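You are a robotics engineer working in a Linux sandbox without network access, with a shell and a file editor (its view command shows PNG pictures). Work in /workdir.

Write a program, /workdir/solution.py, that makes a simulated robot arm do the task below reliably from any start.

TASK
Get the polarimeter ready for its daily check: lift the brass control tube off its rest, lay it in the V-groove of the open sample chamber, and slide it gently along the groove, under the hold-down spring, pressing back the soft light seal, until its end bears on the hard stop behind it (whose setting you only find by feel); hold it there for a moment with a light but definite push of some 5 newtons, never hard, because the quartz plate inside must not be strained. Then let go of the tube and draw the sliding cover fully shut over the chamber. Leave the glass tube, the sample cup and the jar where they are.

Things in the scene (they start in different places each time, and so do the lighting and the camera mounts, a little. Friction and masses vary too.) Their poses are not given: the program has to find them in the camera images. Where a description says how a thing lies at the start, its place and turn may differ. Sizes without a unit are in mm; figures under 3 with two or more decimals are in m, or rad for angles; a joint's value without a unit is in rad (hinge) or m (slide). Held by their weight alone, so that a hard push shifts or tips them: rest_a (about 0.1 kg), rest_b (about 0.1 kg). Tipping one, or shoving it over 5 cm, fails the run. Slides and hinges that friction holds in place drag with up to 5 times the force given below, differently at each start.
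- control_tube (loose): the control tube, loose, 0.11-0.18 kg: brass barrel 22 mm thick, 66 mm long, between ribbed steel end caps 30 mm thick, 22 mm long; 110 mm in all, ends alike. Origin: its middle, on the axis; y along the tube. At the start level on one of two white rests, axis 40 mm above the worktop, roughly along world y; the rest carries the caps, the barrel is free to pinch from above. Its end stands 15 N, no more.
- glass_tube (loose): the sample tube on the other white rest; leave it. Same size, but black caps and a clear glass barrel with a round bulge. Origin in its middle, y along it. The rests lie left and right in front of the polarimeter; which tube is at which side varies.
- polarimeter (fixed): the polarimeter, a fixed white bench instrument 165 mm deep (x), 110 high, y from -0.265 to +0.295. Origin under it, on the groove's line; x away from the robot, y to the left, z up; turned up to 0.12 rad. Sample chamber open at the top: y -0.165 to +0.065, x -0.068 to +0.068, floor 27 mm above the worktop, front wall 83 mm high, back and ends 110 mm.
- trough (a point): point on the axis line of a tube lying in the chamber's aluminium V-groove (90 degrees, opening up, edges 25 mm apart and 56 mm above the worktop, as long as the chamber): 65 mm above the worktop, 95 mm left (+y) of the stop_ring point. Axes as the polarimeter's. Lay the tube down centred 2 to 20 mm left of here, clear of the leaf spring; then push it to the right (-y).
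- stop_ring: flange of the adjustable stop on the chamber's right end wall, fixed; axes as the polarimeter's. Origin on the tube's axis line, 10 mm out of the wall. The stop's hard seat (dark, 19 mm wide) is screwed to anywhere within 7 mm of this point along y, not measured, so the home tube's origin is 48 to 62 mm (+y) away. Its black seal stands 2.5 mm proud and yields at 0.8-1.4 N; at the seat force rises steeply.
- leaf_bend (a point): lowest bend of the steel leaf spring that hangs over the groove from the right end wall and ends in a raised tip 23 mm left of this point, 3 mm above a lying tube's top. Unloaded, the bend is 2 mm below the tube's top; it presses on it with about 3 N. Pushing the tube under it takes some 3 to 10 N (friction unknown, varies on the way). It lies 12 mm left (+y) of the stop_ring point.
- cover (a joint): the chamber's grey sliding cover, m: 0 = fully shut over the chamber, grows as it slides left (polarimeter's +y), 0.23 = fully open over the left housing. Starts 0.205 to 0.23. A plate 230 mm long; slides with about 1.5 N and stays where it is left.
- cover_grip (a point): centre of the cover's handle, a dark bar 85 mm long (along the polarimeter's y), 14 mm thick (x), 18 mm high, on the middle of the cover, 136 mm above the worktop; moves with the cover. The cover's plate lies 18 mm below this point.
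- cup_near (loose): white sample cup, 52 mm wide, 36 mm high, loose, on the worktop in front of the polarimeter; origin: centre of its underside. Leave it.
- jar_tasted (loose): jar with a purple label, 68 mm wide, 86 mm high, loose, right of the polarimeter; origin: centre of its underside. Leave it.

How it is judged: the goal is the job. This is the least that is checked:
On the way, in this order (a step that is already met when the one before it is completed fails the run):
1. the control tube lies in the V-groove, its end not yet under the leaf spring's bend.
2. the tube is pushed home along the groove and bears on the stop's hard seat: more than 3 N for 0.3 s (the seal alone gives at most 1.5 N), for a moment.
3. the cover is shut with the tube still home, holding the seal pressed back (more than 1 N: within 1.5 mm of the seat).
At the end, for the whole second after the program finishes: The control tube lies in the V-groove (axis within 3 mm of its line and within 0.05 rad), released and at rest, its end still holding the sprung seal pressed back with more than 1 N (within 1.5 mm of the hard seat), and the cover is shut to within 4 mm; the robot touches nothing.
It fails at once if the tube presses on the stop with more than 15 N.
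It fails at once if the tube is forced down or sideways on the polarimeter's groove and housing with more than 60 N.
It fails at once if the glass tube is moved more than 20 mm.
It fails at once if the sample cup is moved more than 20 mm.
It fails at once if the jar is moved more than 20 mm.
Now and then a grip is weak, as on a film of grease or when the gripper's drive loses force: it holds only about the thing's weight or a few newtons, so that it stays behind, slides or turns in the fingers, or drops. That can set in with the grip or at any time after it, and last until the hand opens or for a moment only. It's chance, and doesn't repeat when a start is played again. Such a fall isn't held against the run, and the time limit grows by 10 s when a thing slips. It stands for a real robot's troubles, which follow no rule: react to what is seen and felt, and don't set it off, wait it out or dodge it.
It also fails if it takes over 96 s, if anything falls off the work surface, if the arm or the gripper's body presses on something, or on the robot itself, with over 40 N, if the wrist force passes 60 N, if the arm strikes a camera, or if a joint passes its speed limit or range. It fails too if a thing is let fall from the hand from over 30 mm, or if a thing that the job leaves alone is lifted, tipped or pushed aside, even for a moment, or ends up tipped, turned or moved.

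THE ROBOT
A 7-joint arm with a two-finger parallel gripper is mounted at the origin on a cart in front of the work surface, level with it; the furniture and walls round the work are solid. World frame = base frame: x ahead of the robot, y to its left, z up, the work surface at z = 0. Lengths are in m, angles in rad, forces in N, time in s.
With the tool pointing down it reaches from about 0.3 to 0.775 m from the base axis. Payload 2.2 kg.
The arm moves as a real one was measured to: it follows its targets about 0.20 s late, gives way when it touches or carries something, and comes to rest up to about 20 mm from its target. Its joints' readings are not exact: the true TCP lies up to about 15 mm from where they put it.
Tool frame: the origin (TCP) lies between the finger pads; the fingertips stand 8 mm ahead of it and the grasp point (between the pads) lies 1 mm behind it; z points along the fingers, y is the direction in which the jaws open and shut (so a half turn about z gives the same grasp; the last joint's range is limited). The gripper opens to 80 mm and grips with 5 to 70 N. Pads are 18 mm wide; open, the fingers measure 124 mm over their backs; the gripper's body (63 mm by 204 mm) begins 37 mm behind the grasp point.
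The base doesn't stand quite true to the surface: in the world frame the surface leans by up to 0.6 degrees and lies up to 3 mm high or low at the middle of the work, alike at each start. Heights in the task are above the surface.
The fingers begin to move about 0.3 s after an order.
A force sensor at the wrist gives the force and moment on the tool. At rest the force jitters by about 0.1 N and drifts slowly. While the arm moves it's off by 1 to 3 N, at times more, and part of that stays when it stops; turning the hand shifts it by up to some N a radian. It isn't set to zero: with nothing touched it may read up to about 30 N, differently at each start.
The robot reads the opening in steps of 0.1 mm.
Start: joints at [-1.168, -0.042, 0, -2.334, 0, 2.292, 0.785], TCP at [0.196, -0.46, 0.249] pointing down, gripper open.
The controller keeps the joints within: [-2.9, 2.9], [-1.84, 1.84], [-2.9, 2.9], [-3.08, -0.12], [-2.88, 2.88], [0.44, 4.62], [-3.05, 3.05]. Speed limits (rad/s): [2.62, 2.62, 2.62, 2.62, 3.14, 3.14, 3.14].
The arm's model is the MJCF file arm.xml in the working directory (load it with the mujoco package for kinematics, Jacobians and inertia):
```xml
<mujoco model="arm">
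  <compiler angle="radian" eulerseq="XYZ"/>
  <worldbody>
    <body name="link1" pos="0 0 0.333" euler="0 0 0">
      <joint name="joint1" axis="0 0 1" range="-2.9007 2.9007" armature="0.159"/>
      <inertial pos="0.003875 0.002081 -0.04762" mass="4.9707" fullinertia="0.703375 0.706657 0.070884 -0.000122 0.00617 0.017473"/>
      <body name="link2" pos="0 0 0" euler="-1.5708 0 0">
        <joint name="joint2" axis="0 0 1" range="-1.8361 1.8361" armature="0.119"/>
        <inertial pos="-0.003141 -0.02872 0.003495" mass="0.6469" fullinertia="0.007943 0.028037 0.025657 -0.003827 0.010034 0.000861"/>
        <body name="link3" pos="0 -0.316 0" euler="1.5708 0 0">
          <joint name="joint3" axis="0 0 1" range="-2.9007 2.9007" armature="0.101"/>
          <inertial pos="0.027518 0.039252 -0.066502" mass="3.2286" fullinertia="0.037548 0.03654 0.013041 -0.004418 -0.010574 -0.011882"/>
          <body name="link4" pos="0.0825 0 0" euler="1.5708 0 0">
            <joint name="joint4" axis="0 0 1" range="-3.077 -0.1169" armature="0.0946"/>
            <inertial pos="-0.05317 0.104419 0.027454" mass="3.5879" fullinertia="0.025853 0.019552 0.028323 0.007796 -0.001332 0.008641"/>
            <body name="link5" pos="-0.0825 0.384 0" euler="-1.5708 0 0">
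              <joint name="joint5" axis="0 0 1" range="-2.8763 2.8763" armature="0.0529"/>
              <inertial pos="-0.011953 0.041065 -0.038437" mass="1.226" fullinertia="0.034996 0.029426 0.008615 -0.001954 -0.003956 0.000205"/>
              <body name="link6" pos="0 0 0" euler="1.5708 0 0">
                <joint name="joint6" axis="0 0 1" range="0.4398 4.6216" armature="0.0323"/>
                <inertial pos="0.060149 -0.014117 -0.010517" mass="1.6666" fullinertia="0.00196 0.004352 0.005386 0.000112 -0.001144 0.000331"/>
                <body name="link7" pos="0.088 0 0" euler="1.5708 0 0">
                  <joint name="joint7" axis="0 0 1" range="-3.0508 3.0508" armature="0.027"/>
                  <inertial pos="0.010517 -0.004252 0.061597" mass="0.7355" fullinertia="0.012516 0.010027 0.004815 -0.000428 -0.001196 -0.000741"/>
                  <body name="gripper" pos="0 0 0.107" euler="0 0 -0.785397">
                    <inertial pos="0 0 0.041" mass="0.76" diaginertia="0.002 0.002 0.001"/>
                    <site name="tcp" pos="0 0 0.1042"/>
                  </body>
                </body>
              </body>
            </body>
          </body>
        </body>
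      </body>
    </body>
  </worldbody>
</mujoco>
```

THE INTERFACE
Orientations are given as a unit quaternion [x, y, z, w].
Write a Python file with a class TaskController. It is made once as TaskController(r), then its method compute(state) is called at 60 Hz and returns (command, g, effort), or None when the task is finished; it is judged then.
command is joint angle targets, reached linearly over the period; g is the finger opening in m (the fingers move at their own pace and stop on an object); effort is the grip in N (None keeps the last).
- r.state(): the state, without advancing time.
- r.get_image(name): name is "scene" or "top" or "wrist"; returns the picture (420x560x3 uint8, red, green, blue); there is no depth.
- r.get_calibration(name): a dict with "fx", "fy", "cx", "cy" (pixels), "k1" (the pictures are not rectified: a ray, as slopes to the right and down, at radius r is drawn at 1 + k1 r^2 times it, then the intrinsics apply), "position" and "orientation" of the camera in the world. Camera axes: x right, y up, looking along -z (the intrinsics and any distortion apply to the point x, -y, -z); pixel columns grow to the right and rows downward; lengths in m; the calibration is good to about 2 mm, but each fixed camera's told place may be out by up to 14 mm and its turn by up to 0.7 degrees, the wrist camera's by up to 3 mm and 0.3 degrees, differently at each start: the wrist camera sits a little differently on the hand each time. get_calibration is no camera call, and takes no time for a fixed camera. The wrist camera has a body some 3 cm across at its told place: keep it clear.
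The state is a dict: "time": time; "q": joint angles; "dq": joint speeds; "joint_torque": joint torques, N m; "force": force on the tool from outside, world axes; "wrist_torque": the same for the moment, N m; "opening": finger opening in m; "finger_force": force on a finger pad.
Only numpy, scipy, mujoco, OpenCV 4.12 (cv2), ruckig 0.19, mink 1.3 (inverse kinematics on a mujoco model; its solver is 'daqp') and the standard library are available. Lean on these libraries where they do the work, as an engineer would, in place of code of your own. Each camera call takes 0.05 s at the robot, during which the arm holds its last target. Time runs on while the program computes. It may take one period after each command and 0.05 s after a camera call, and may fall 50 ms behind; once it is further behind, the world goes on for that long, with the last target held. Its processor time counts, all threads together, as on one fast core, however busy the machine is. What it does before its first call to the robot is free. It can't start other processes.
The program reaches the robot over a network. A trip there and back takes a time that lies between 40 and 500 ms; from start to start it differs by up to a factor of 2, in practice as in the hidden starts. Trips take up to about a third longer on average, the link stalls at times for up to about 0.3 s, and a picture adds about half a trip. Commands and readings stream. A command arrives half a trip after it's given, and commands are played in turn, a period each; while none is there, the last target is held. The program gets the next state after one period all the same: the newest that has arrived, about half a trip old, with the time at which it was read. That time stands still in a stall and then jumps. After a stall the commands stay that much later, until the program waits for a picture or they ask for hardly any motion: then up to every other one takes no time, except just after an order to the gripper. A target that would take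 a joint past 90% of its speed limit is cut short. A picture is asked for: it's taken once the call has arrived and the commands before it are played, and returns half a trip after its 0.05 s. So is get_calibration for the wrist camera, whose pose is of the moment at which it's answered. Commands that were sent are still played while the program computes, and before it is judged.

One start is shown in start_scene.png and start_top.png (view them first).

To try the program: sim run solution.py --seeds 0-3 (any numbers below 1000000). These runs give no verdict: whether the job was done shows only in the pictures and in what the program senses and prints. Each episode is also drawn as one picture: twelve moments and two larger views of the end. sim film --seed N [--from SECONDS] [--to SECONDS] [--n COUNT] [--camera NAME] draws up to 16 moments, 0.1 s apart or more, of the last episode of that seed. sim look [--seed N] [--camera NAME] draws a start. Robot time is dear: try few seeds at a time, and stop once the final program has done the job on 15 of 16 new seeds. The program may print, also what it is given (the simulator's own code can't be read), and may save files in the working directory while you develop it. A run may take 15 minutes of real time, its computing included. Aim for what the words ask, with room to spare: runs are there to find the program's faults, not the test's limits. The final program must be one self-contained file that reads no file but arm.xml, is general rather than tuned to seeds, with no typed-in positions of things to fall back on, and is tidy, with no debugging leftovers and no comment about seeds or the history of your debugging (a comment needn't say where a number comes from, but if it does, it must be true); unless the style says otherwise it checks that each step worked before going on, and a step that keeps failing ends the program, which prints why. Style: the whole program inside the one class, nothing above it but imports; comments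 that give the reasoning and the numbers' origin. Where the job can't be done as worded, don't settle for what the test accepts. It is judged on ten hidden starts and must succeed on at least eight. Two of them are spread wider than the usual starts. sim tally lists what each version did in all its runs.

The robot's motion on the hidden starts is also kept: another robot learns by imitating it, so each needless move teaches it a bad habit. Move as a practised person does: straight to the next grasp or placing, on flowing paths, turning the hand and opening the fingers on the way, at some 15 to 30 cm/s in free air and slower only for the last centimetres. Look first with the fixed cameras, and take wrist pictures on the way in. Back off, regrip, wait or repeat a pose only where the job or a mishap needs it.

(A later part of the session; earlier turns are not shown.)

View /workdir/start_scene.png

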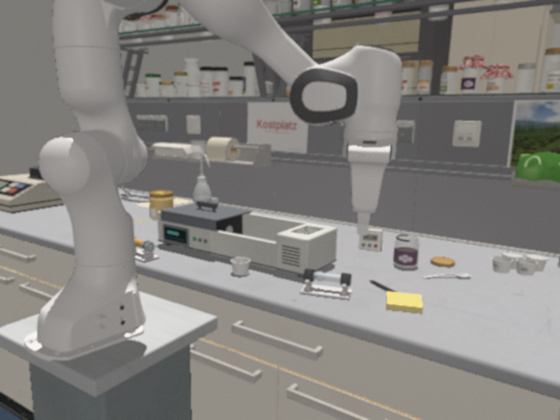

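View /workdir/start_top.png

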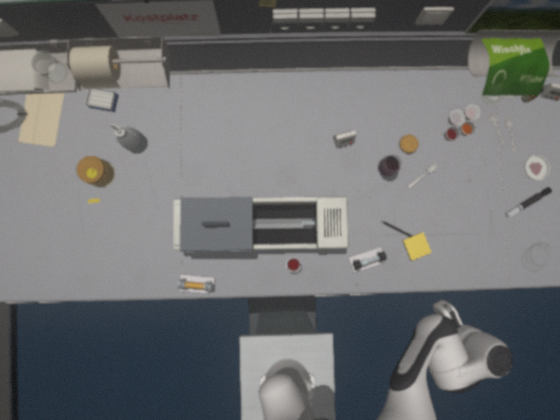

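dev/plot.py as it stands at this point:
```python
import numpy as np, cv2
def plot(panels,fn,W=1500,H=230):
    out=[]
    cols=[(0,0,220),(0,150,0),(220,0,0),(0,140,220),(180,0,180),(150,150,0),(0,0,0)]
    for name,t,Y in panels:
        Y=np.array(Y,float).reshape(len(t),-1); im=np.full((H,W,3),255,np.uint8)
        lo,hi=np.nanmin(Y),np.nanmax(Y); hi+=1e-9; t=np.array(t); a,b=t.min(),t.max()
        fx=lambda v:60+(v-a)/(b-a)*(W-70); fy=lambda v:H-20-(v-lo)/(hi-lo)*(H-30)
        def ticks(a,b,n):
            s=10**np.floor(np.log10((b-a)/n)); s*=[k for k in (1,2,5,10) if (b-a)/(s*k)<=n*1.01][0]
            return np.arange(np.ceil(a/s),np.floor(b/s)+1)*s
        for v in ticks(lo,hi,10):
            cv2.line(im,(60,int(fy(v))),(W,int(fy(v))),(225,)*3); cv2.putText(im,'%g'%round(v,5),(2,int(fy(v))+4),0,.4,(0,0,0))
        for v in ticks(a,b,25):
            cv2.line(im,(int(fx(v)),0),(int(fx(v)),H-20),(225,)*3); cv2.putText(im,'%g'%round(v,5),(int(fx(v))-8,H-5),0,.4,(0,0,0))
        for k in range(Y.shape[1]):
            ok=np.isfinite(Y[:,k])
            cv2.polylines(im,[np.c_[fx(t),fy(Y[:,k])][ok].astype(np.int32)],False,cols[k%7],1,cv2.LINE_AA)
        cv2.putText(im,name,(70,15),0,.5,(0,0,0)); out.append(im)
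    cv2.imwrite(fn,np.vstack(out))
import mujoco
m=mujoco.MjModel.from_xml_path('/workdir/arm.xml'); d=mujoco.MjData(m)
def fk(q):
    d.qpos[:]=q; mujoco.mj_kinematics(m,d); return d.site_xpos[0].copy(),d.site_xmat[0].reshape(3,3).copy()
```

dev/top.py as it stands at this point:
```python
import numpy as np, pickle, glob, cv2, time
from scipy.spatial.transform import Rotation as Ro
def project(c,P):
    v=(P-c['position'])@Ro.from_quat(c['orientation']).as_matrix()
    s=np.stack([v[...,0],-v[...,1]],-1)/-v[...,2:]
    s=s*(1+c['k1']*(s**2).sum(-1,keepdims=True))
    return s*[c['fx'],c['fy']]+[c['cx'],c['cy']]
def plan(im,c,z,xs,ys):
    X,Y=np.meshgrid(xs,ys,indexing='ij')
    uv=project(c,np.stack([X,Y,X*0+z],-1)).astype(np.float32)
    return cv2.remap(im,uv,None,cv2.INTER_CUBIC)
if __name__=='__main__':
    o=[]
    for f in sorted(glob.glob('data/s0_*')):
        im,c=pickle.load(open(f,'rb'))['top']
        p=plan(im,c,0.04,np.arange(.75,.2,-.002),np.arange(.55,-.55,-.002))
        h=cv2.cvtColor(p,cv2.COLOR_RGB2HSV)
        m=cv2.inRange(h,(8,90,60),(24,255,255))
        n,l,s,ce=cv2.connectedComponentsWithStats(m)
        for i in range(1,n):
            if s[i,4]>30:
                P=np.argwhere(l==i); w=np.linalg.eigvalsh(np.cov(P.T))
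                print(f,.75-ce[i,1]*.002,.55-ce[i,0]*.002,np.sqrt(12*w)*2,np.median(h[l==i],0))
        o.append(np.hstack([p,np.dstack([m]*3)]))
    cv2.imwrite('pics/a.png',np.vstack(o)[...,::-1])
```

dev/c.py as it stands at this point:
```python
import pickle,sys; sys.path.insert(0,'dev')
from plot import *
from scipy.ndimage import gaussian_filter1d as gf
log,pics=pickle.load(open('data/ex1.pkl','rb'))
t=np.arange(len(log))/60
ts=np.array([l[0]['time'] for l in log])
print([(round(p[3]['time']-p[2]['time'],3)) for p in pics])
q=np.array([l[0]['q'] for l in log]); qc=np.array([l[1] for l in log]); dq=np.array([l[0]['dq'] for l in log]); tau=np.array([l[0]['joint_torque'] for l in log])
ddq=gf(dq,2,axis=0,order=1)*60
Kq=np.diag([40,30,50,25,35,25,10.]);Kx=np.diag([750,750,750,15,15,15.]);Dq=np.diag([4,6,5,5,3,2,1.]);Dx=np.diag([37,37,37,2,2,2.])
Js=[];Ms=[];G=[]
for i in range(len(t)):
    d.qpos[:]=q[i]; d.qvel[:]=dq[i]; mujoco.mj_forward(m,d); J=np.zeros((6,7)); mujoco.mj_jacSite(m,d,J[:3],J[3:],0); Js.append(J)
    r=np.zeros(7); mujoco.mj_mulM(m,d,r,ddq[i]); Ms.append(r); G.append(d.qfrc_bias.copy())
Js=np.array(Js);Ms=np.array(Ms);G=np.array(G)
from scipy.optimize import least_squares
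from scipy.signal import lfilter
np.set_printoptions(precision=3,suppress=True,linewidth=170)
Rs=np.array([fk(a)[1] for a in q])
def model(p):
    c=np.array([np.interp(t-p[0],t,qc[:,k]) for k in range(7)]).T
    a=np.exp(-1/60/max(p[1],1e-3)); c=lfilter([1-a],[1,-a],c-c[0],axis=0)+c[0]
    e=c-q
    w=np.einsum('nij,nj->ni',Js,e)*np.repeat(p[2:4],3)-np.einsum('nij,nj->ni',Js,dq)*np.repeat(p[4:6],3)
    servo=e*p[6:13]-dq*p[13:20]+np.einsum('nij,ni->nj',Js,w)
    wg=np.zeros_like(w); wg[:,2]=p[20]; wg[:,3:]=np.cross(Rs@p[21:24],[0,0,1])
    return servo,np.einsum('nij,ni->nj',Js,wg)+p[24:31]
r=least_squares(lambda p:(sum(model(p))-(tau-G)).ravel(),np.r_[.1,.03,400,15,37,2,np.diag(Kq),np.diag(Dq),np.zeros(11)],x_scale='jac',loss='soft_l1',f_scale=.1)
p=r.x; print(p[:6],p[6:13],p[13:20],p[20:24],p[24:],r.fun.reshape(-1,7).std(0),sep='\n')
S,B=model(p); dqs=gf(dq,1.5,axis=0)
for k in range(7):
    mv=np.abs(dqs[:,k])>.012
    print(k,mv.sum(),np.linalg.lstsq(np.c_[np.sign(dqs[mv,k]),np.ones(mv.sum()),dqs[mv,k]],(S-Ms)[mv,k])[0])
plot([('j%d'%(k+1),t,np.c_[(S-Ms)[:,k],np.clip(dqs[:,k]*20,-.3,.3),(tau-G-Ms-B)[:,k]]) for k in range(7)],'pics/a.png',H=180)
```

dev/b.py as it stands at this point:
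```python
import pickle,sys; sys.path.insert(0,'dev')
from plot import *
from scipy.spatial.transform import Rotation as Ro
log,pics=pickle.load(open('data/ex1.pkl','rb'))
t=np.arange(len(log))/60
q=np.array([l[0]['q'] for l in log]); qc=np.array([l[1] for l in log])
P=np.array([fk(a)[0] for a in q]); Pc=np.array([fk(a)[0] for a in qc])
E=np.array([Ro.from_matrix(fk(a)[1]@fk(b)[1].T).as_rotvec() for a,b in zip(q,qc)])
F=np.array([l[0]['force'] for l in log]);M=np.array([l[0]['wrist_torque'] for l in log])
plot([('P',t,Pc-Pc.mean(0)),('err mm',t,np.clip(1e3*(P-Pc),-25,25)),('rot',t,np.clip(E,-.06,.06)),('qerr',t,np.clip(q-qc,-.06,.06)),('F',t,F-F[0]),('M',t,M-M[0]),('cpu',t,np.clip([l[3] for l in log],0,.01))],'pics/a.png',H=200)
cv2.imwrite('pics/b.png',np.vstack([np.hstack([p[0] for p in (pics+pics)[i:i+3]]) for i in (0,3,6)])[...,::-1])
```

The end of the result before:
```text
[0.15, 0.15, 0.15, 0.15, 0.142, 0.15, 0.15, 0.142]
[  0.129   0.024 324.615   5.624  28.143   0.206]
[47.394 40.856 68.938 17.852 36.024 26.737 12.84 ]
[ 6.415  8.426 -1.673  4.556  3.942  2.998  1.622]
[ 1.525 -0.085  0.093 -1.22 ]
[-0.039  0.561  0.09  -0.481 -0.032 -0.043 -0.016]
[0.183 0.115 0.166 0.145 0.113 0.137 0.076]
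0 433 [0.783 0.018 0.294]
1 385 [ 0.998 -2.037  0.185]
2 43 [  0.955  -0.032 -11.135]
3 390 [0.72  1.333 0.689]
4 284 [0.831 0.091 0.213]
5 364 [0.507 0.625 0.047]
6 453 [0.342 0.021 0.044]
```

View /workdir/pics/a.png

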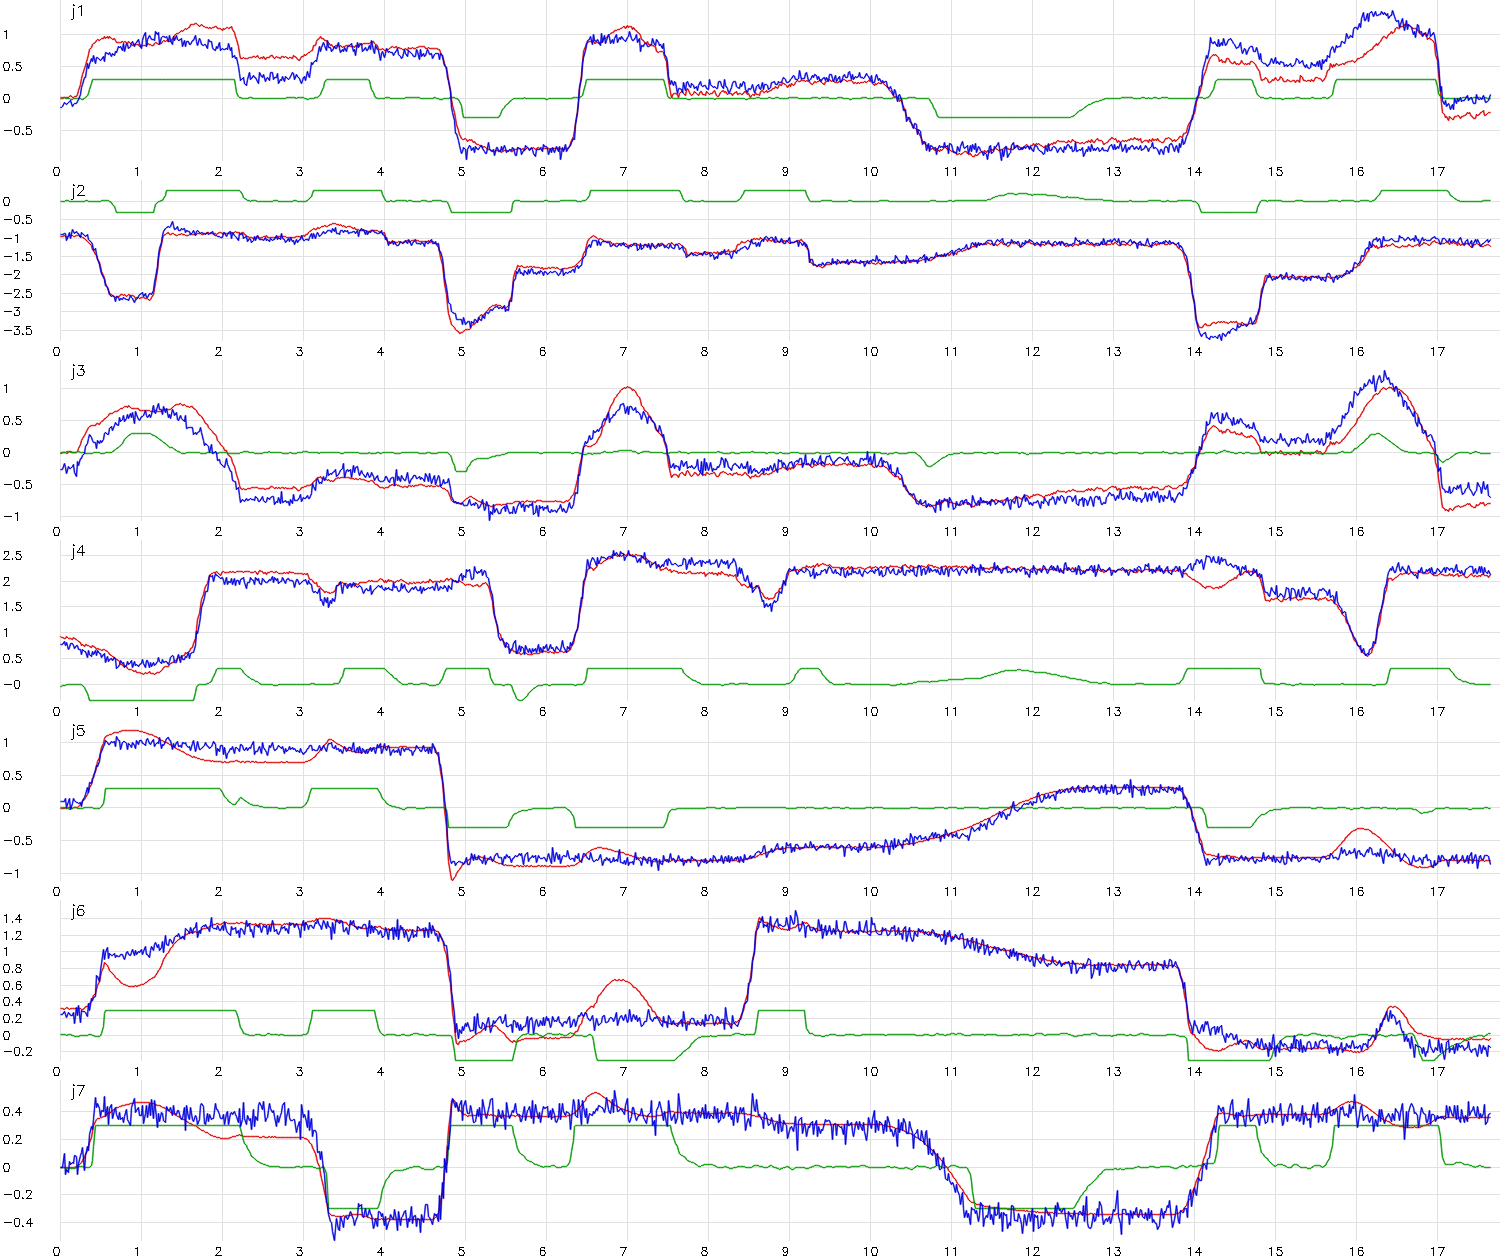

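```bash
cd /workdir; sed -i '/^def model/,$d' dev/c.py; cat >> dev/c.py <<'E'
def model(p):
    c=np.array([np.interp(t-p[0],t,qc[:,k]) for k in range(7)]).T
    a=np.exp(-1/60/max(p[1],1e-3)); c=lfilter([1-a],[1,-a],c-c[0],axis=0)+c[0]
    e=c-q
    J=Js.copy(); J[:,:3]+=np.cross(Js[:,3:],(Rs[:,:,2]*p[2])[:,:,None],axis=1)
    w=np.einsum('nij,nj->ni',J,e)*p[3:9]-np.einsum('nij,nj->ni',J,dq)*np.repeat(p[9:11],3)
    servo=e*p[11:18]-dq*p[18:25]+np.einsum('nij,ni->nj',J,w)
    return servo,0*servo+p[25:32]
r=least_squares(lambda p:(sum(model(p))-(tau-G)).ravel(),np.r_[.1,.03,-.1,400,400,400,15,15,15,37,2,np.diag(Kq),np.diag(Dq),np.zeros(7)],x_scale='jac',loss='soft_l1',f_scale=.1)
p=r.x; print(p[:3],p[3:11],p[11:18],p[18:25],p[25:],r.fun.reshape(-1,7).std(0),sep='\n')
S,B=model(p); dqs=gf(dq,1.5,axis=0)
mv=np.abs(dqs)>.012
def load(x):
    wg=np.zeros((len(t),6)); wg[:,2]=x[0]; wg[:,3:]=np.cross(Rs@x[1:4],[0,0,1]); return np.einsum('nij,ni->nj',Js,wg)
r=least_squares(lambda x:(S-Ms-load(x)-x[4:11]*np.sign(dqs))[mv],np.zeros(11)); print(r.x,r.fun.std()); L=load(r.x)
plot([('j%d'%(k+1),t,np.c_[(S-Ms-L)[:,k],np.clip(dqs[:,k]*20,-.3,.3),(tau-G-Ms-B-L)[:,k]]) for k in range(7)],'pics/a.png',H=150)
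E
python dev/c.py
```

View /workdir/pics/a.png

```text
[0.15, 0.15, 0.15, 0.15, 0.142, 0.15, 0.15, 0.142]
[ 0.146 -0.    -0.112]
[413.705 393.237 397.31    6.968  13.088  14.736  35.785   1.774]
[39.143 27.797 55.635 23.385 35.872 25.969 10.032]
[ 5.187  6.969 -0.07   6.073  3.74   2.655  1.363]
[-0.114 -0.024 -0.045 -0.111 -0.025  0.014 -0.006]
[0.091 0.072 0.099 0.09  0.051 0.058 0.054]
[ 3.556 -0.088 -0.185  0.011  0.933  1.073  0.883  0.696  0.845  0.639  0.372] 0.1327162716934917
```

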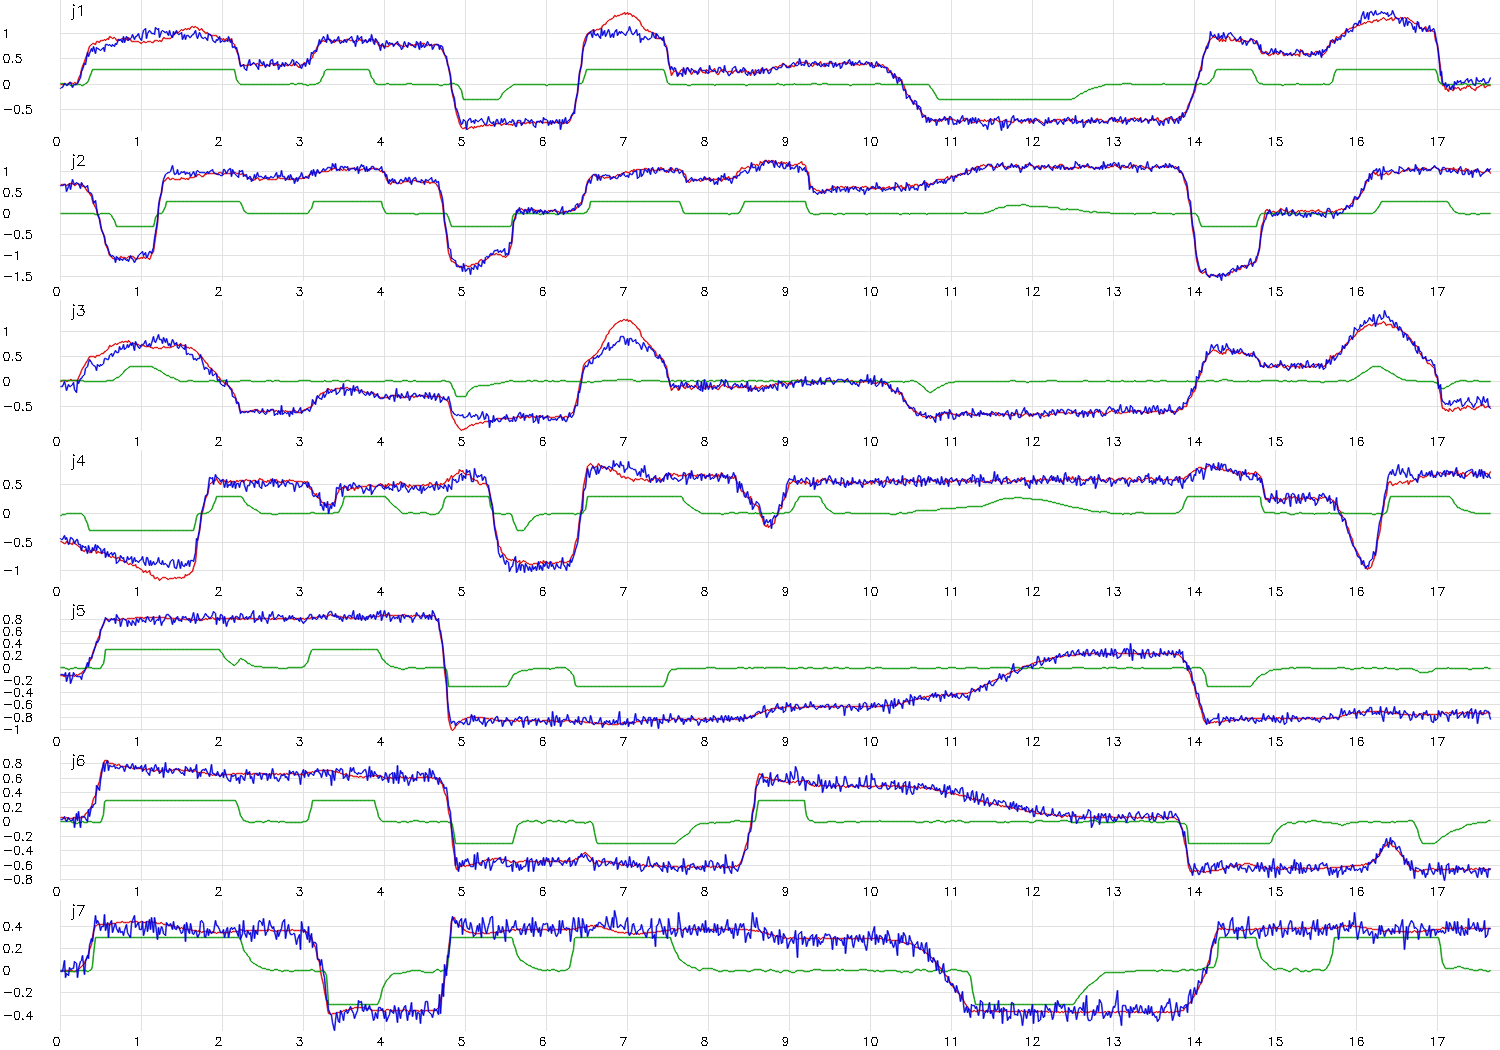

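```bash
cd /workdir; mkdir -p data/look; time (for s in $(seq 0 39); do for c in top wrist; do f=$(sim look --seed $s --camera $c | sed 's/picture: //'); mv $f data/look/${c}_$s.png; done; done)
cat > dev/d.py <<'E'
import cv2,numpy as np
T=[cv2.putText(cv2.imread(f'data/look/top_{s}.png')[140:310,140:440].copy(),str(s),(3,15),0,.5,(0,0,255)) for s in range(40)]
cv2.imwrite('pics/a.png',np.vstack([np.hstack(T[i:i+5]) for i in range(0,40,5)]))
W=[]
for s in range(12):
    w=cv2.imread(f'data/look/wrist_{s}.png'); w=np.hstack([w[305:420,130:220],w[305:420,435:525]])
    W.append(cv2.resize((255*(w/255.)**.55).astype(np.uint8),None,fx=3,fy=3,interpolation=cv2.INTER_CUBIC))
cv2.imwrite('pics/b.png',np.vstack([np.hstack(W[i:i+3]) for i in range(0,12,3)]))
E
python dev/d.py
```

View /workdir/pics/a.png

View /workdir/pics/b.png

```text

real	2m50.908s
user	0m2.928s
sys	0m0.829s
```

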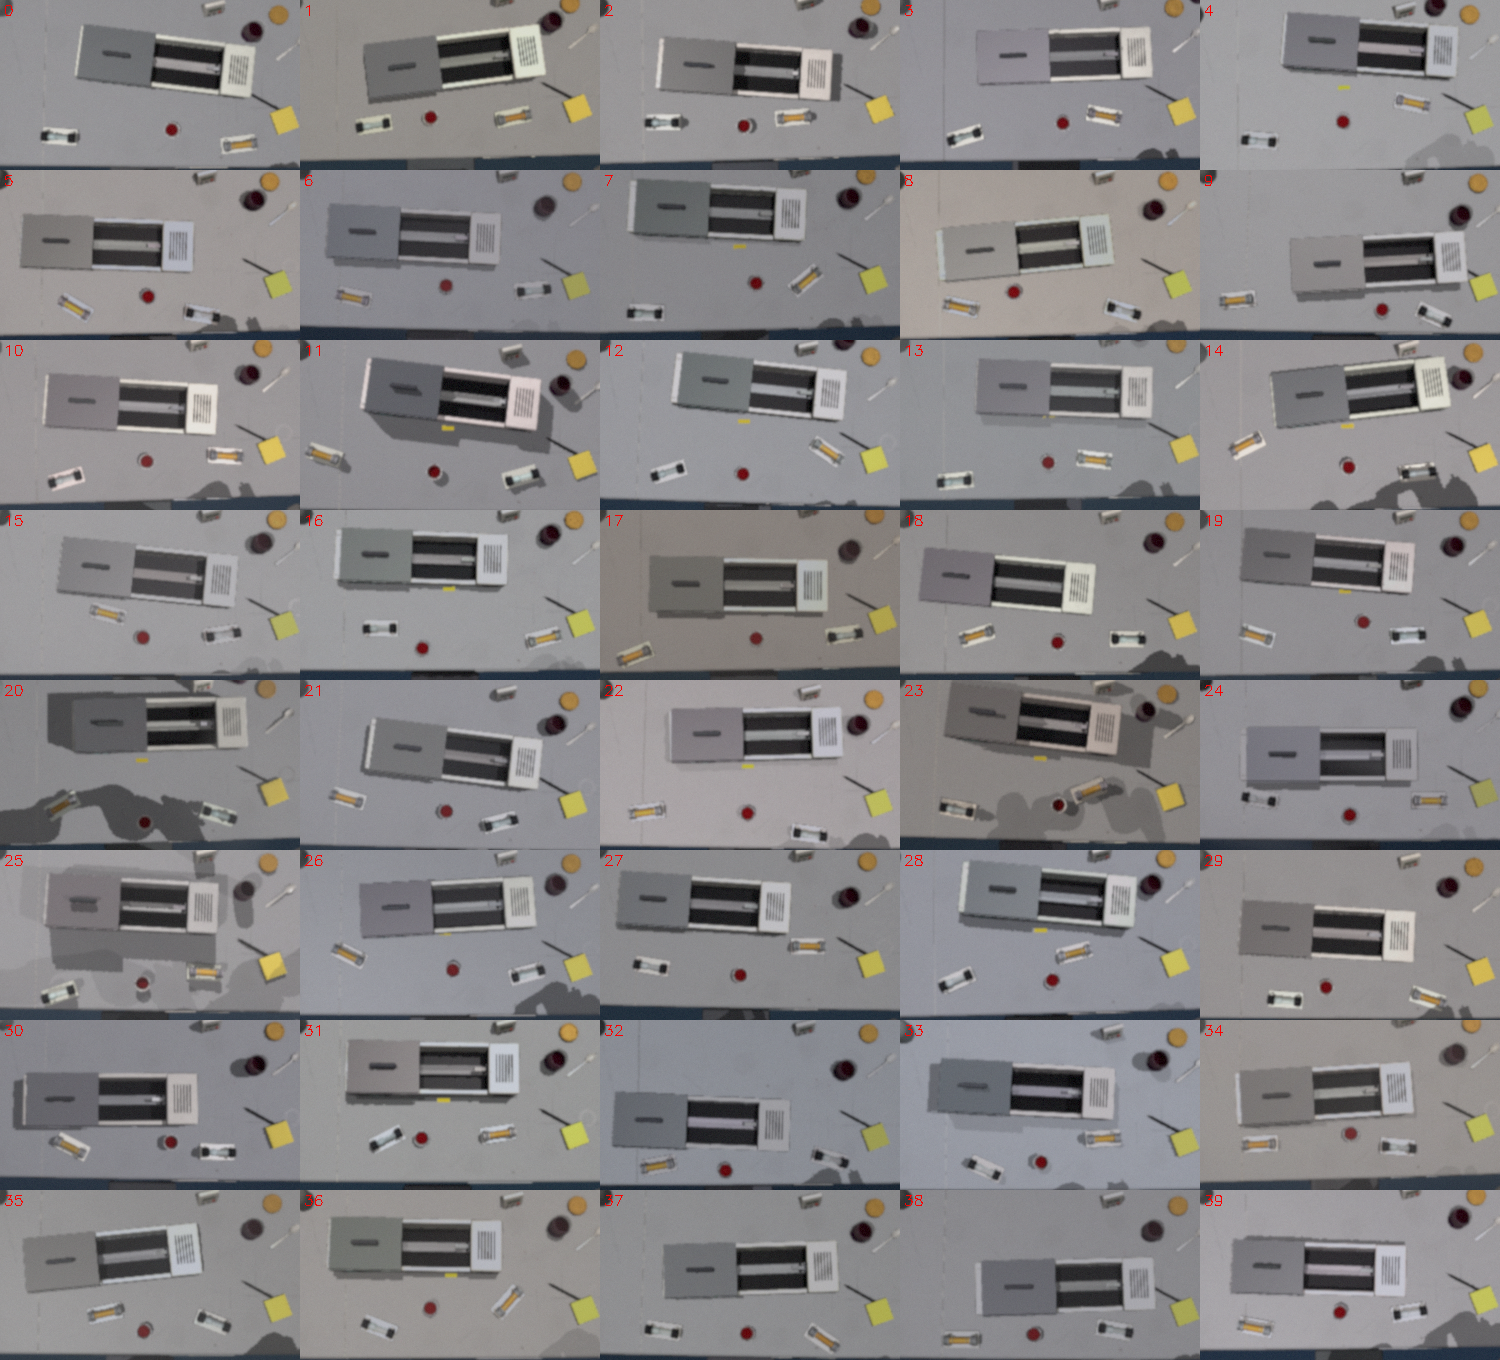

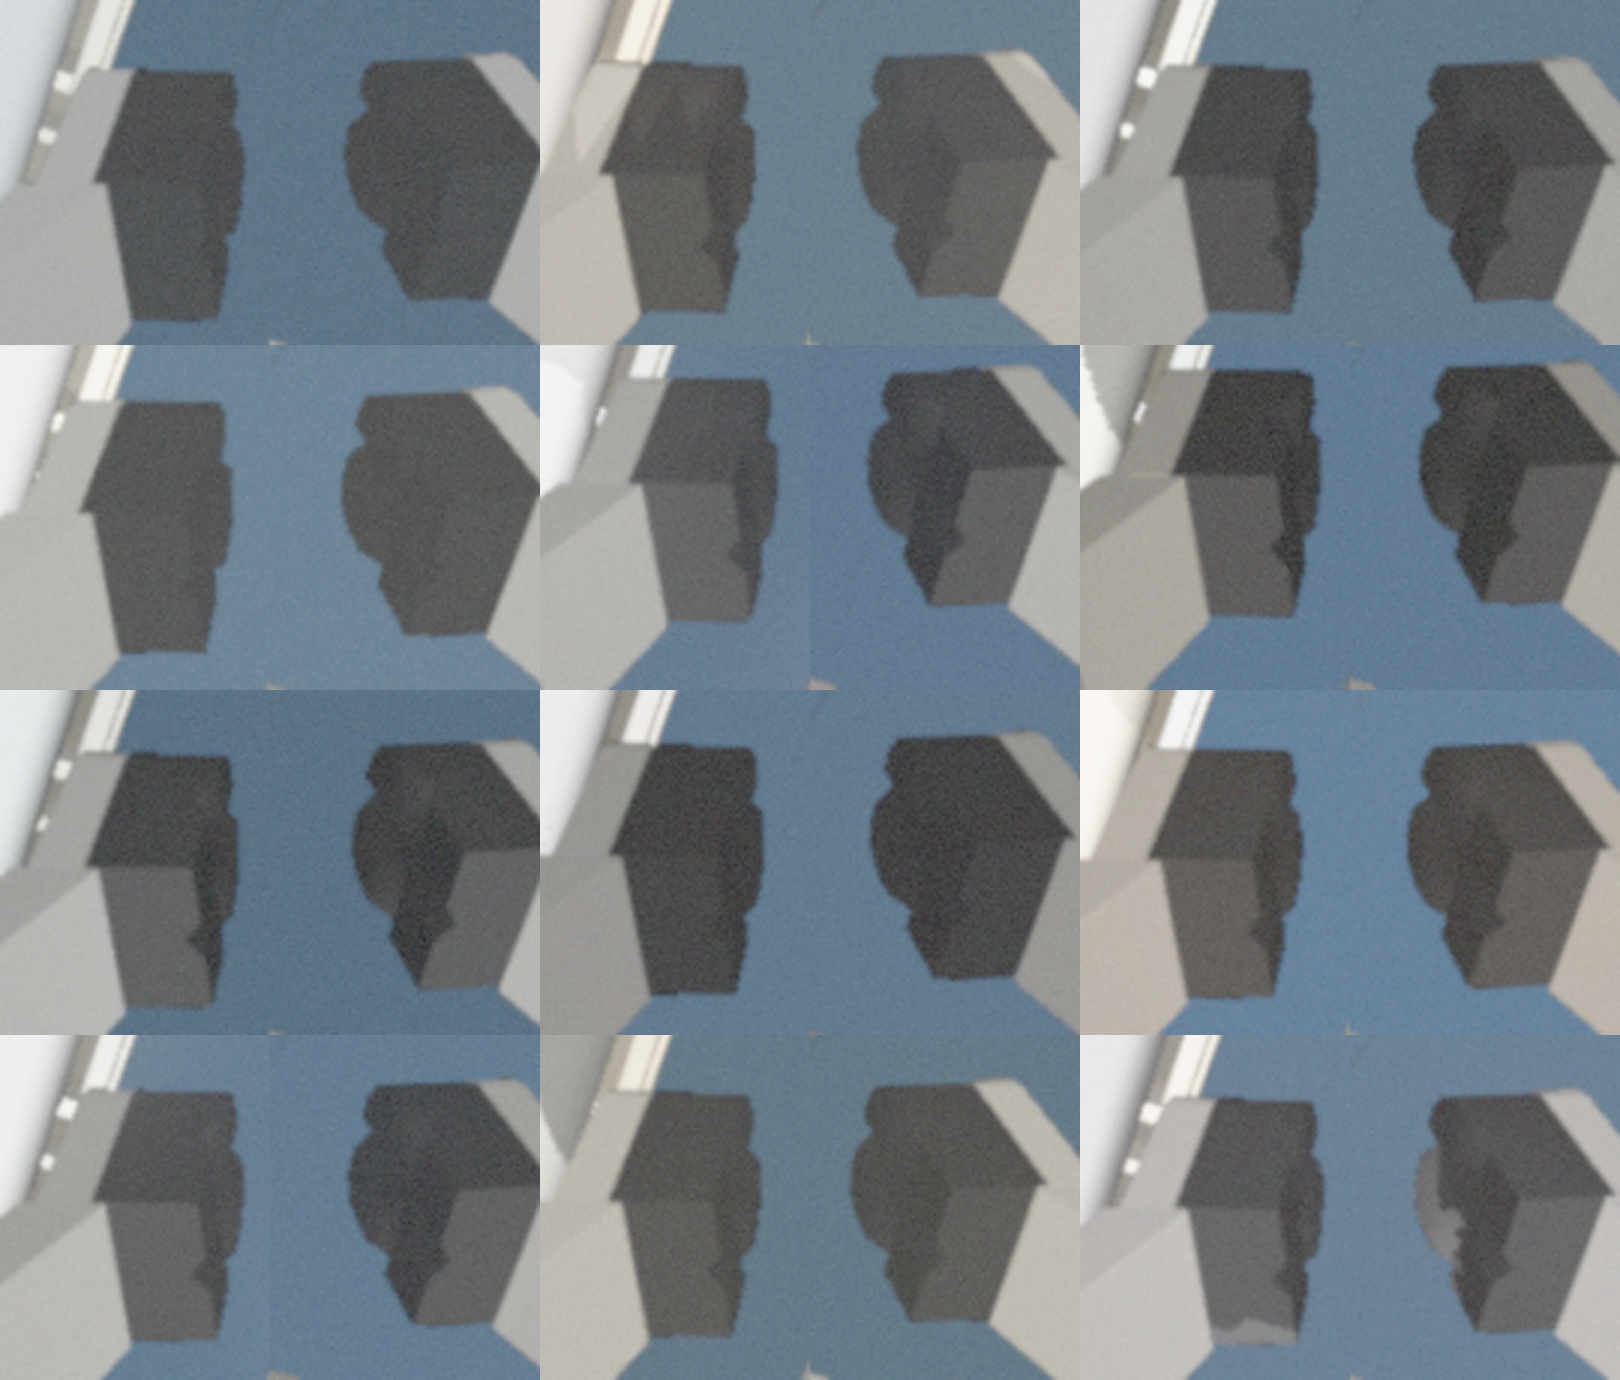

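```bash
cd /workdir; cat > dev/e.py <<'E'
import pickle,sys; sys.path.insert(0,'dev')
from plot import *
from top import *
np.set_printoptions(precision=5,suppress=True)
log,pics=pickle.load(open('data/ex1.pkl','rb'))
for im,c,s0,s1 in pics:
    p,R=fk(s1['q']); print(R.T@(c['position']-p),Ro.from_matrix(R.T@Ro.from_quat(c['orientation']).as_matrix()).as_quat())
g=lambda im:cv2.resize((255*(im/255.)**.6).astype(np.uint8),None,fx=1.6,fy=1.6,interpolation=cv2.INTER_CUBIC)[...,::-1]
cv2.imwrite('pics/a.png',np.vstack([np.hstack([g(pics[i][0]) for i in r]) for r in ((1,3),(5,6))]))
for i,row in ((3,200),(4,250),(5,220),(6,200)):
    im=pics[i][0].mean(2); a=im[row]; gr=np.abs(np.diff(a)); 
    print(i,[(int(k),a[k-3:k+5].astype(int).tolist()) for k in np.where((gr>18)&(gr>=np.roll(gr,1))&(gr>np.roll(gr,-1)))[0]])
im=pics[0][0]; print(im[200,312:366].T)
E
python dev/e.py
```

View /workdir/pics/a.png

```text
[ 0.08334 -0.01687 -0.08447] [0.69342 0.69435 0.13601 0.13621]
[ 0.08334 -0.01687 -0.08447] [0.69342 0.69435 0.13601 0.13621]
[ 0.08334 -0.01687 -0.08447] [0.69342 0.69435 0.13601 0.13621]
[ 0.08334 -0.01687 -0.08447] [0.69342 0.69435 0.13601 0.13621]
[ 0.08334 -0.01687 -0.08447] [0.69342 0.69435 0.13601 0.13621]
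[ 0.08334 -0.01687 -0.08447] [0.69342 0.69435 0.13601 0.13621]
[ 0.08334 -0.01687 -0.08446] [0.69342 0.69435 0.13601 0.13621]
[ 0.08334 -0.01688 -0.08447] [0.69341 0.69435 0.13601 0.13621]
3 [(171, [195, 193, 196, 198, 219, 232, 238, 242]), (199, [225, 216, 197, 166, 132, 107, 92, 90]), (245, [92, 88, 92, 127, 178, 147, 88, 58]), (247, [92, 127, 178, 147, 88, 58, 52, 55]), (324, [73, 70, 74, 106, 153, 169, 176, 174]), (379, [192, 192, 185, 165, 117, 81, 68, 67]), (458, [51, 47, 51, 68, 94, 92, 82, 74]), (503, [79, 81, 99, 130, 168, 201, 222, 233]), (521, [243, 242, 239, 223, 168, 143, 145, 142]), (531, [141, 138, 138, 145, 174, 194, 196, 195])]
4 [(87, [234, 234, 235, 226, 193, 170, 170, 173]), (213, [116, 116, 120, 158, 221, 216, 128, 68]), (215, [120, 158, 221, 216, 128, 68, 60, 63]), (308, [94, 95, 99, 121, 181, 210, 217, 216]), (379, [230, 231, 228, 203, 150, 101, 88, 83]), (474, [56, 56, 54, 79, 118, 111, 102, 99])]
5 [(97, [196, 195, 194, 177, 150, 136, 131, 140]), (222, [88, 88, 87, 131, 193, 171, 88, 50]), (224, [87, 131, 193, 171, 88, 50, 47, 46]), (321, [72, 72, 70, 96, 151, 174, 177, 177]), (347, [194, 198, 191, 174, 123, 107, 111, 106]), (383, [102, 97, 102, 106, 137, 166, 182, 184]), (394, [194, 195, 191, 175, 124, 76, 64, 65]), (491, [38, 37, 37, 43, 68, 91, 81, 78])]
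6 [(173, [187, 188, 180, 184, 215, 230, 234, 238]), (199, [229, 217, 198, 161, 114, 81, 74, 78]), (223, [80, 80, 76, 129, 197, 176, 102, 65]), (225, [76, 129, 197, 176, 102, 65, 65, 61]), (299, [31, 23, 24, 74, 139, 164, 170, 170]), (346, [180, 179, 176, 155, 96, 61, 56, 57]), (408, [41, 40, 42, 50, 71, 75, 72, 70]), (447, [77, 81, 91, 120, 162, 199, 221, 234]), (469, [242, 239, 230, 214, 192, 189, 188, 191])]
[[226 223 220 189 140 120 123 129 142 149 158 164 169 171 176 178 180 187
  190 200 209 217 223 225 225 223 225 226 227 225 224 217 205 198 193 192
  186 182 177 177 172 171 167 167 160 148 137 124 121 132 181 215 225 225]
 [228 227 224 188 131  91  88  93 100 110 117 118 125 126 128 131 132 136
  141 149 156 163 173 179 184 192 201 205 199 185 177 164 150 146 143 140
  138 132 130 131 124 124 122 119 115 108  97  88  87 111 172 214 225 226]
 [218 216 211 173 105  45  31  31  34  36  39  38  43  41  44  46  43  45
   45  49  51  53  55  58  61  63  69  73  70  61  59  55  51  47  44  50
   47  42  38  45  38  40  41  43  40  36  31  23  33  79 155 203 215 216]]
```

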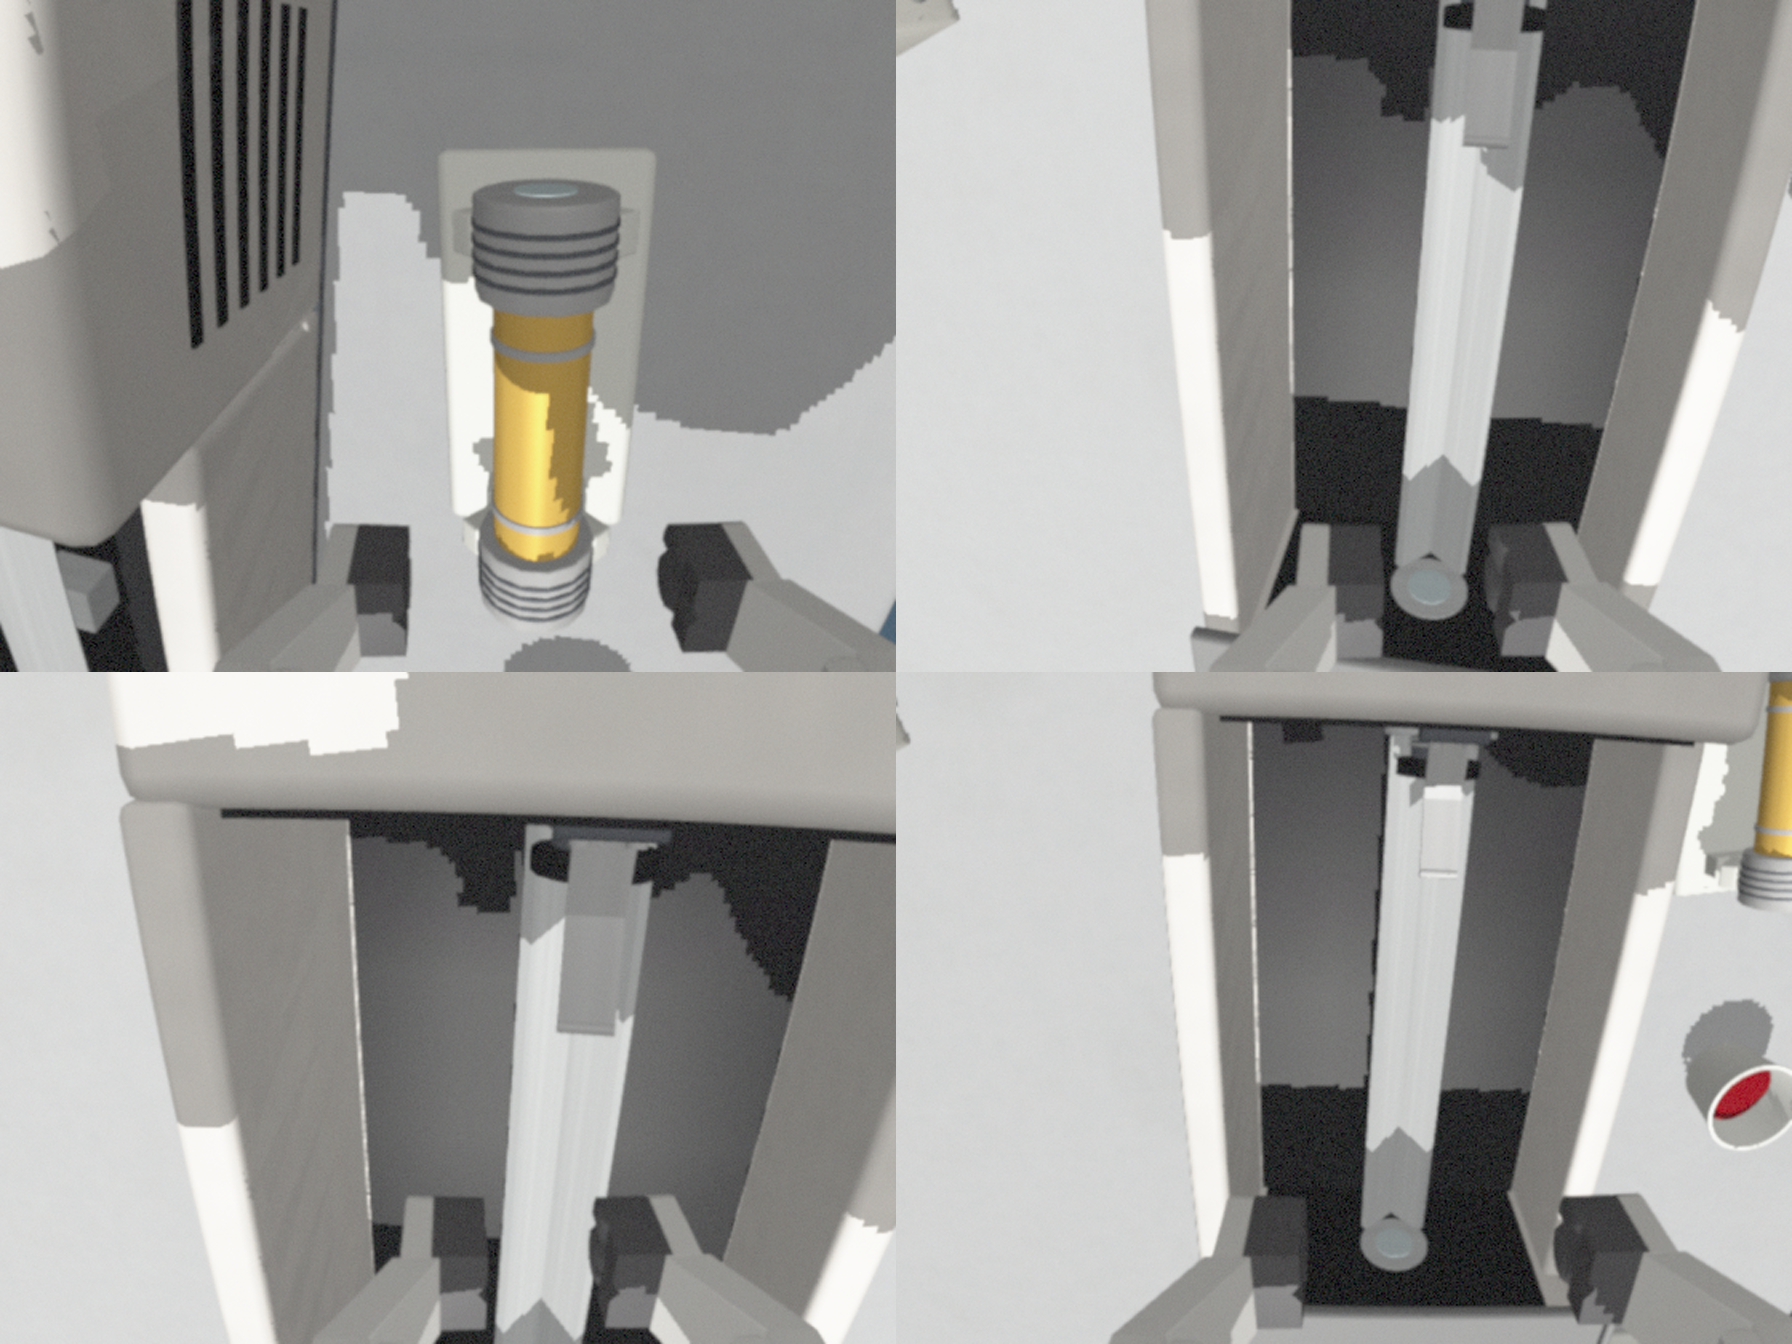

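```bash
cd /workdir; cat > dev/f.py <<'E'
import pickle,sys; sys.path.insert(0,'dev')
from plot import *
from top import *
from scipy.optimize import least_squares
from scipy.ndimage import map_coordinates as mc
np.set_printoptions(precision=4,suppress=True,linewidth=160)
log,pics=pickle.load(open('data/ex1.pkl','rb'))
def meas(ch,c,P,T,N,reach,thr):
    uv=project(c,P); t=project(c,P+1e-4*T)-uv; n=np.c_[-t[:,1],t[:,0]]; n/=np.linalg.norm(n,axis=1,keepdims=True)
    n*=np.sign((n*(project(c,P+1e-4*N)-uv)).sum(1))[:,None]
    s=np.arange(-reach-1,reach+1.01,.125); g=uv[:,None]+s[:,None]*n[:,None]
    pr=mc(ch,[g[...,1],g[...,0]],order=3,cval=np.nan); gr=np.nan_to_num(pr[:,16:]-pr[:,:-16]); k=gr.argmax(1)
    return uv+n*s[k+8][:,None],n*(gr.max(1)>thr)[:,None]
def lines(L):
    P=np.vstack([np.linspace(a,b,n) for a,b,_,n in L]); T=np.vstack([np.tile(np.subtract(b,a),(n,1)) for a,b,_,n in L]); N=np.vstack([np.tile(c,(n,1)) for a,b,c,n in L]); return P,T,N
def model(p,dim):
    w,f,zg=dim
    L=[((s*w,-.11,zg),(s*w,0,zg),(-s,0,0),20) for s in(-1,1)]+[((s*f,-.16,.028),(s*f,0,.028),(s,0,0),20) for s in(-1,1)]+[((s*.02,-.163,.108),(s*.06,-.163,.108),(0,-1,0),6) for s in(-1,1)]
    P,T,N=lines(L); R=Ro.from_rotvec(p[3:6]).as_matrix(); return P@R.T+p[:3],T@R.T,N@R.T
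ids=[3,4,5,6]; x=np.r_[.589,-.018,0,0,0,-.06,.015,.067,.054,np.zeros(12)]
pp=lambda x,k:x[:6]+np.r_[x[9+3*k:12+3*k],0,0,0]
for reach in (25,12,5,3,3):
    M=[meas(pics[i][0].mean(2),pics[i][1],*model(pp(x,k),x[6:9]),reach,15) for k,i in enumerate(ids)]
    r=least_squares(lambda x:np.concatenate([((project(pics[i][1],model(pp(x,k),x[6:9])[0])-M[k][0])*M[k][1]).sum(1) for k,i in enumerate(ids)]+[x[9:]/.0005,x[3:5]/.01,(x[6:9]-[.015,.067,.054])/.001]),x,loss='soft_l1',x_scale='jac'); x=r.x
    print(x,np.median(abs(r.fun)))
# pads
c0=dict(pics[0][1]); Rm=Ro.from_quat([0.69342,0.69435,0.13601,0.13621]); pm=np.array([0.08334,-0.01687,-0.08447])
def cam(p): return dict(c0,position=pm+p[:3],orientation=(Rm*Ro.from_rotvec(p[3:])).as_quat())
def pad(D):
    a,b,tip,root,t1,t2=D; L=[]
    for s in(-1,1):
        y=lambda v:s*(.04+v)
        L+=[((a,y(.002),tip),(a,y(.006),tip),(0,0,1),5),((b,y(.002),root),(b,y(.006),root),(-1,0,0),5),
            ((a,y(t1),tip-.002),(a,y(t1),root+.003),(0,s,0),8),((a-.003,y(t2),root),(b+.002,y(t2),root),(0,s,0),8)]
    return lines(L)
ims=[cv2.imread(f'data/look/wrist_{s}.png')[...,0].astype(float) for s in range(40)]
D=np.array([.0088,-.0088,.008,-.009,.008,.008]); X=np.zeros((40,6))
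for reach in (10,5,3,3):
    M=[meas(ims[k],cam(X[k]),*pad(D),reach,8) for k in range(40)]
    f=lambda k,p,D:((project(cam(p),pad(D)[0])-M[k][0])*M[k][1]).sum(1)
    for it in range(2):
        X-=X.mean(0)
        D=least_squares(lambda D:np.concatenate([f(k,X[k],np.r_[D[0],-D[0],D[2:]]) for k in range(40)]+[[(D[2]-.008)*1e5]]),D,loss='soft_l1').x; D[1]=-D[0]
        rs=[least_squares(lambda p:np.r_[f(k,p,D),p/([.002]*3+[.003]*3)*.5],X[k],loss='soft_l1') for k in range(40)]; X=np.array([r.x for r in rs])
    print(D*1e3,X.mean(0)*1e3,X.std(0)*1e3,abs(X).max(0)*1e3,np.mean([r.fun[:-6].std() for r in rs]))
print(np.mean([r.fun[:-6] for r in rs],0).round(1))
E
python dev/f.py
```

```text
[ 0.5847 -0.0276  0.0012 -0.0198 -0.0107 -0.0839  0.0155  0.0671  0.0537  0.0003 -0.      0.0002  0.0005 -0.      0.0001 -0.0003  0.003  -0.0007 -0.0006
 -0.0013  0.0001] 0.16278960963391798
[ 0.5846 -0.0275  0.0018 -0.0197 -0.0113 -0.0847  0.0155  0.0669  0.0534  0.0003 -0.      0.0003  0.0004 -0.      0.0001 -0.0002  0.0031 -0.0006 -0.0007
 -0.0011  0.0001] 0.14220330202559123
[ 0.5846 -0.0275  0.0018 -0.0202 -0.0112 -0.0846  0.0155  0.0669  0.0535  0.0003 -0.      0.0003  0.0004 -0.      0.0001 -0.0002  0.0031 -0.0006 -0.0007
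 -0.0011  0.0001] 0.13703405213933817
[ 0.5846 -0.0275  0.0019 -0.0195 -0.011  -0.0845  0.0155  0.0669  0.0536  0.0003 -0.      0.0003  0.0004 -0.      0.0001 -0.0002  0.0031 -0.0006 -0.0007
 -0.001   0.0001] 0.12657396705866045
[ 0.5846 -0.0275  0.0019 -0.0198 -0.0111 -0.0844  0.0155  0.0669  0.0536  0.0003 -0.      0.0003  0.0004 -0.      0.0001 -0.0002  0.0031 -0.0006 -0.0007
 -0.001   0.0001] 0.1341093225107827
[  7.7308  -7.7308   5.8694 -10.8959   9.9794   7.8971] [ 0.0944  0.0762 -0.0657  0.4744 -0.9941  1.0024] [1.2205 1.1912 1.2356 0.6774 3.9606 2.6025] [ 2.7644  2.6345  2.5276  1.965  19.2997  6.6658] 1.8693793093545772
[  7.9648  -7.9648   5.3389 -10.7988   9.8876   7.9976] [ 0.0806  0.2064 -0.0751  0.2221  0.152   0.5259] [1.3351 1.1258 1.2602 0.4193 3.5624 2.2358] [ 2.7365  2.3292  2.598   0.8954 20.9678  4.935 ] 0.38505269236027934
[  7.963   -7.963    5.3426 -10.8144   9.8958   7.9967] [ 0.0767  0.1547 -0.0655  0.1993 -0.2866  0.5846] [1.3296 1.1093 1.2453 0.4161 1.254  2.2323] [2.7396 2.6194 2.6136 0.8988 2.9985 4.8298] 0.3667873491198058
[  7.9675  -7.9675   5.3358 -10.8111   9.892    7.999 ] [ 0.0751  0.1551 -0.0671  0.2197 -0.2896  0.5718] [1.3292 1.1106 1.2462 0.405  1.2724 2.2514] [2.7474 2.6333 2.6076 0.9333 3.1732 4.7731] 0.3539126168673139
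[-0.2 -0.2 -0.2 -0.3 -0.4  0.  -0.1 -0.1 -0.1 -0.2  0.2  0.2  0.2  0.2  0.3  0.2  0.2  0.2 -0.1 -0.1 -0.1 -0.2 -0.2 -0.2 -0.2 -0.2  0.2  0.2  0.2  0.2  0.2
 -0.2 -0.3 -0.4 -0.5 -0.6 -0.3 -0.4 -0.4 -0.4 -0.4 -0.4 -0.5 -0.5  0.3  0.3  0.4  0.4  0.4  0.4  0.4  0.4]
```

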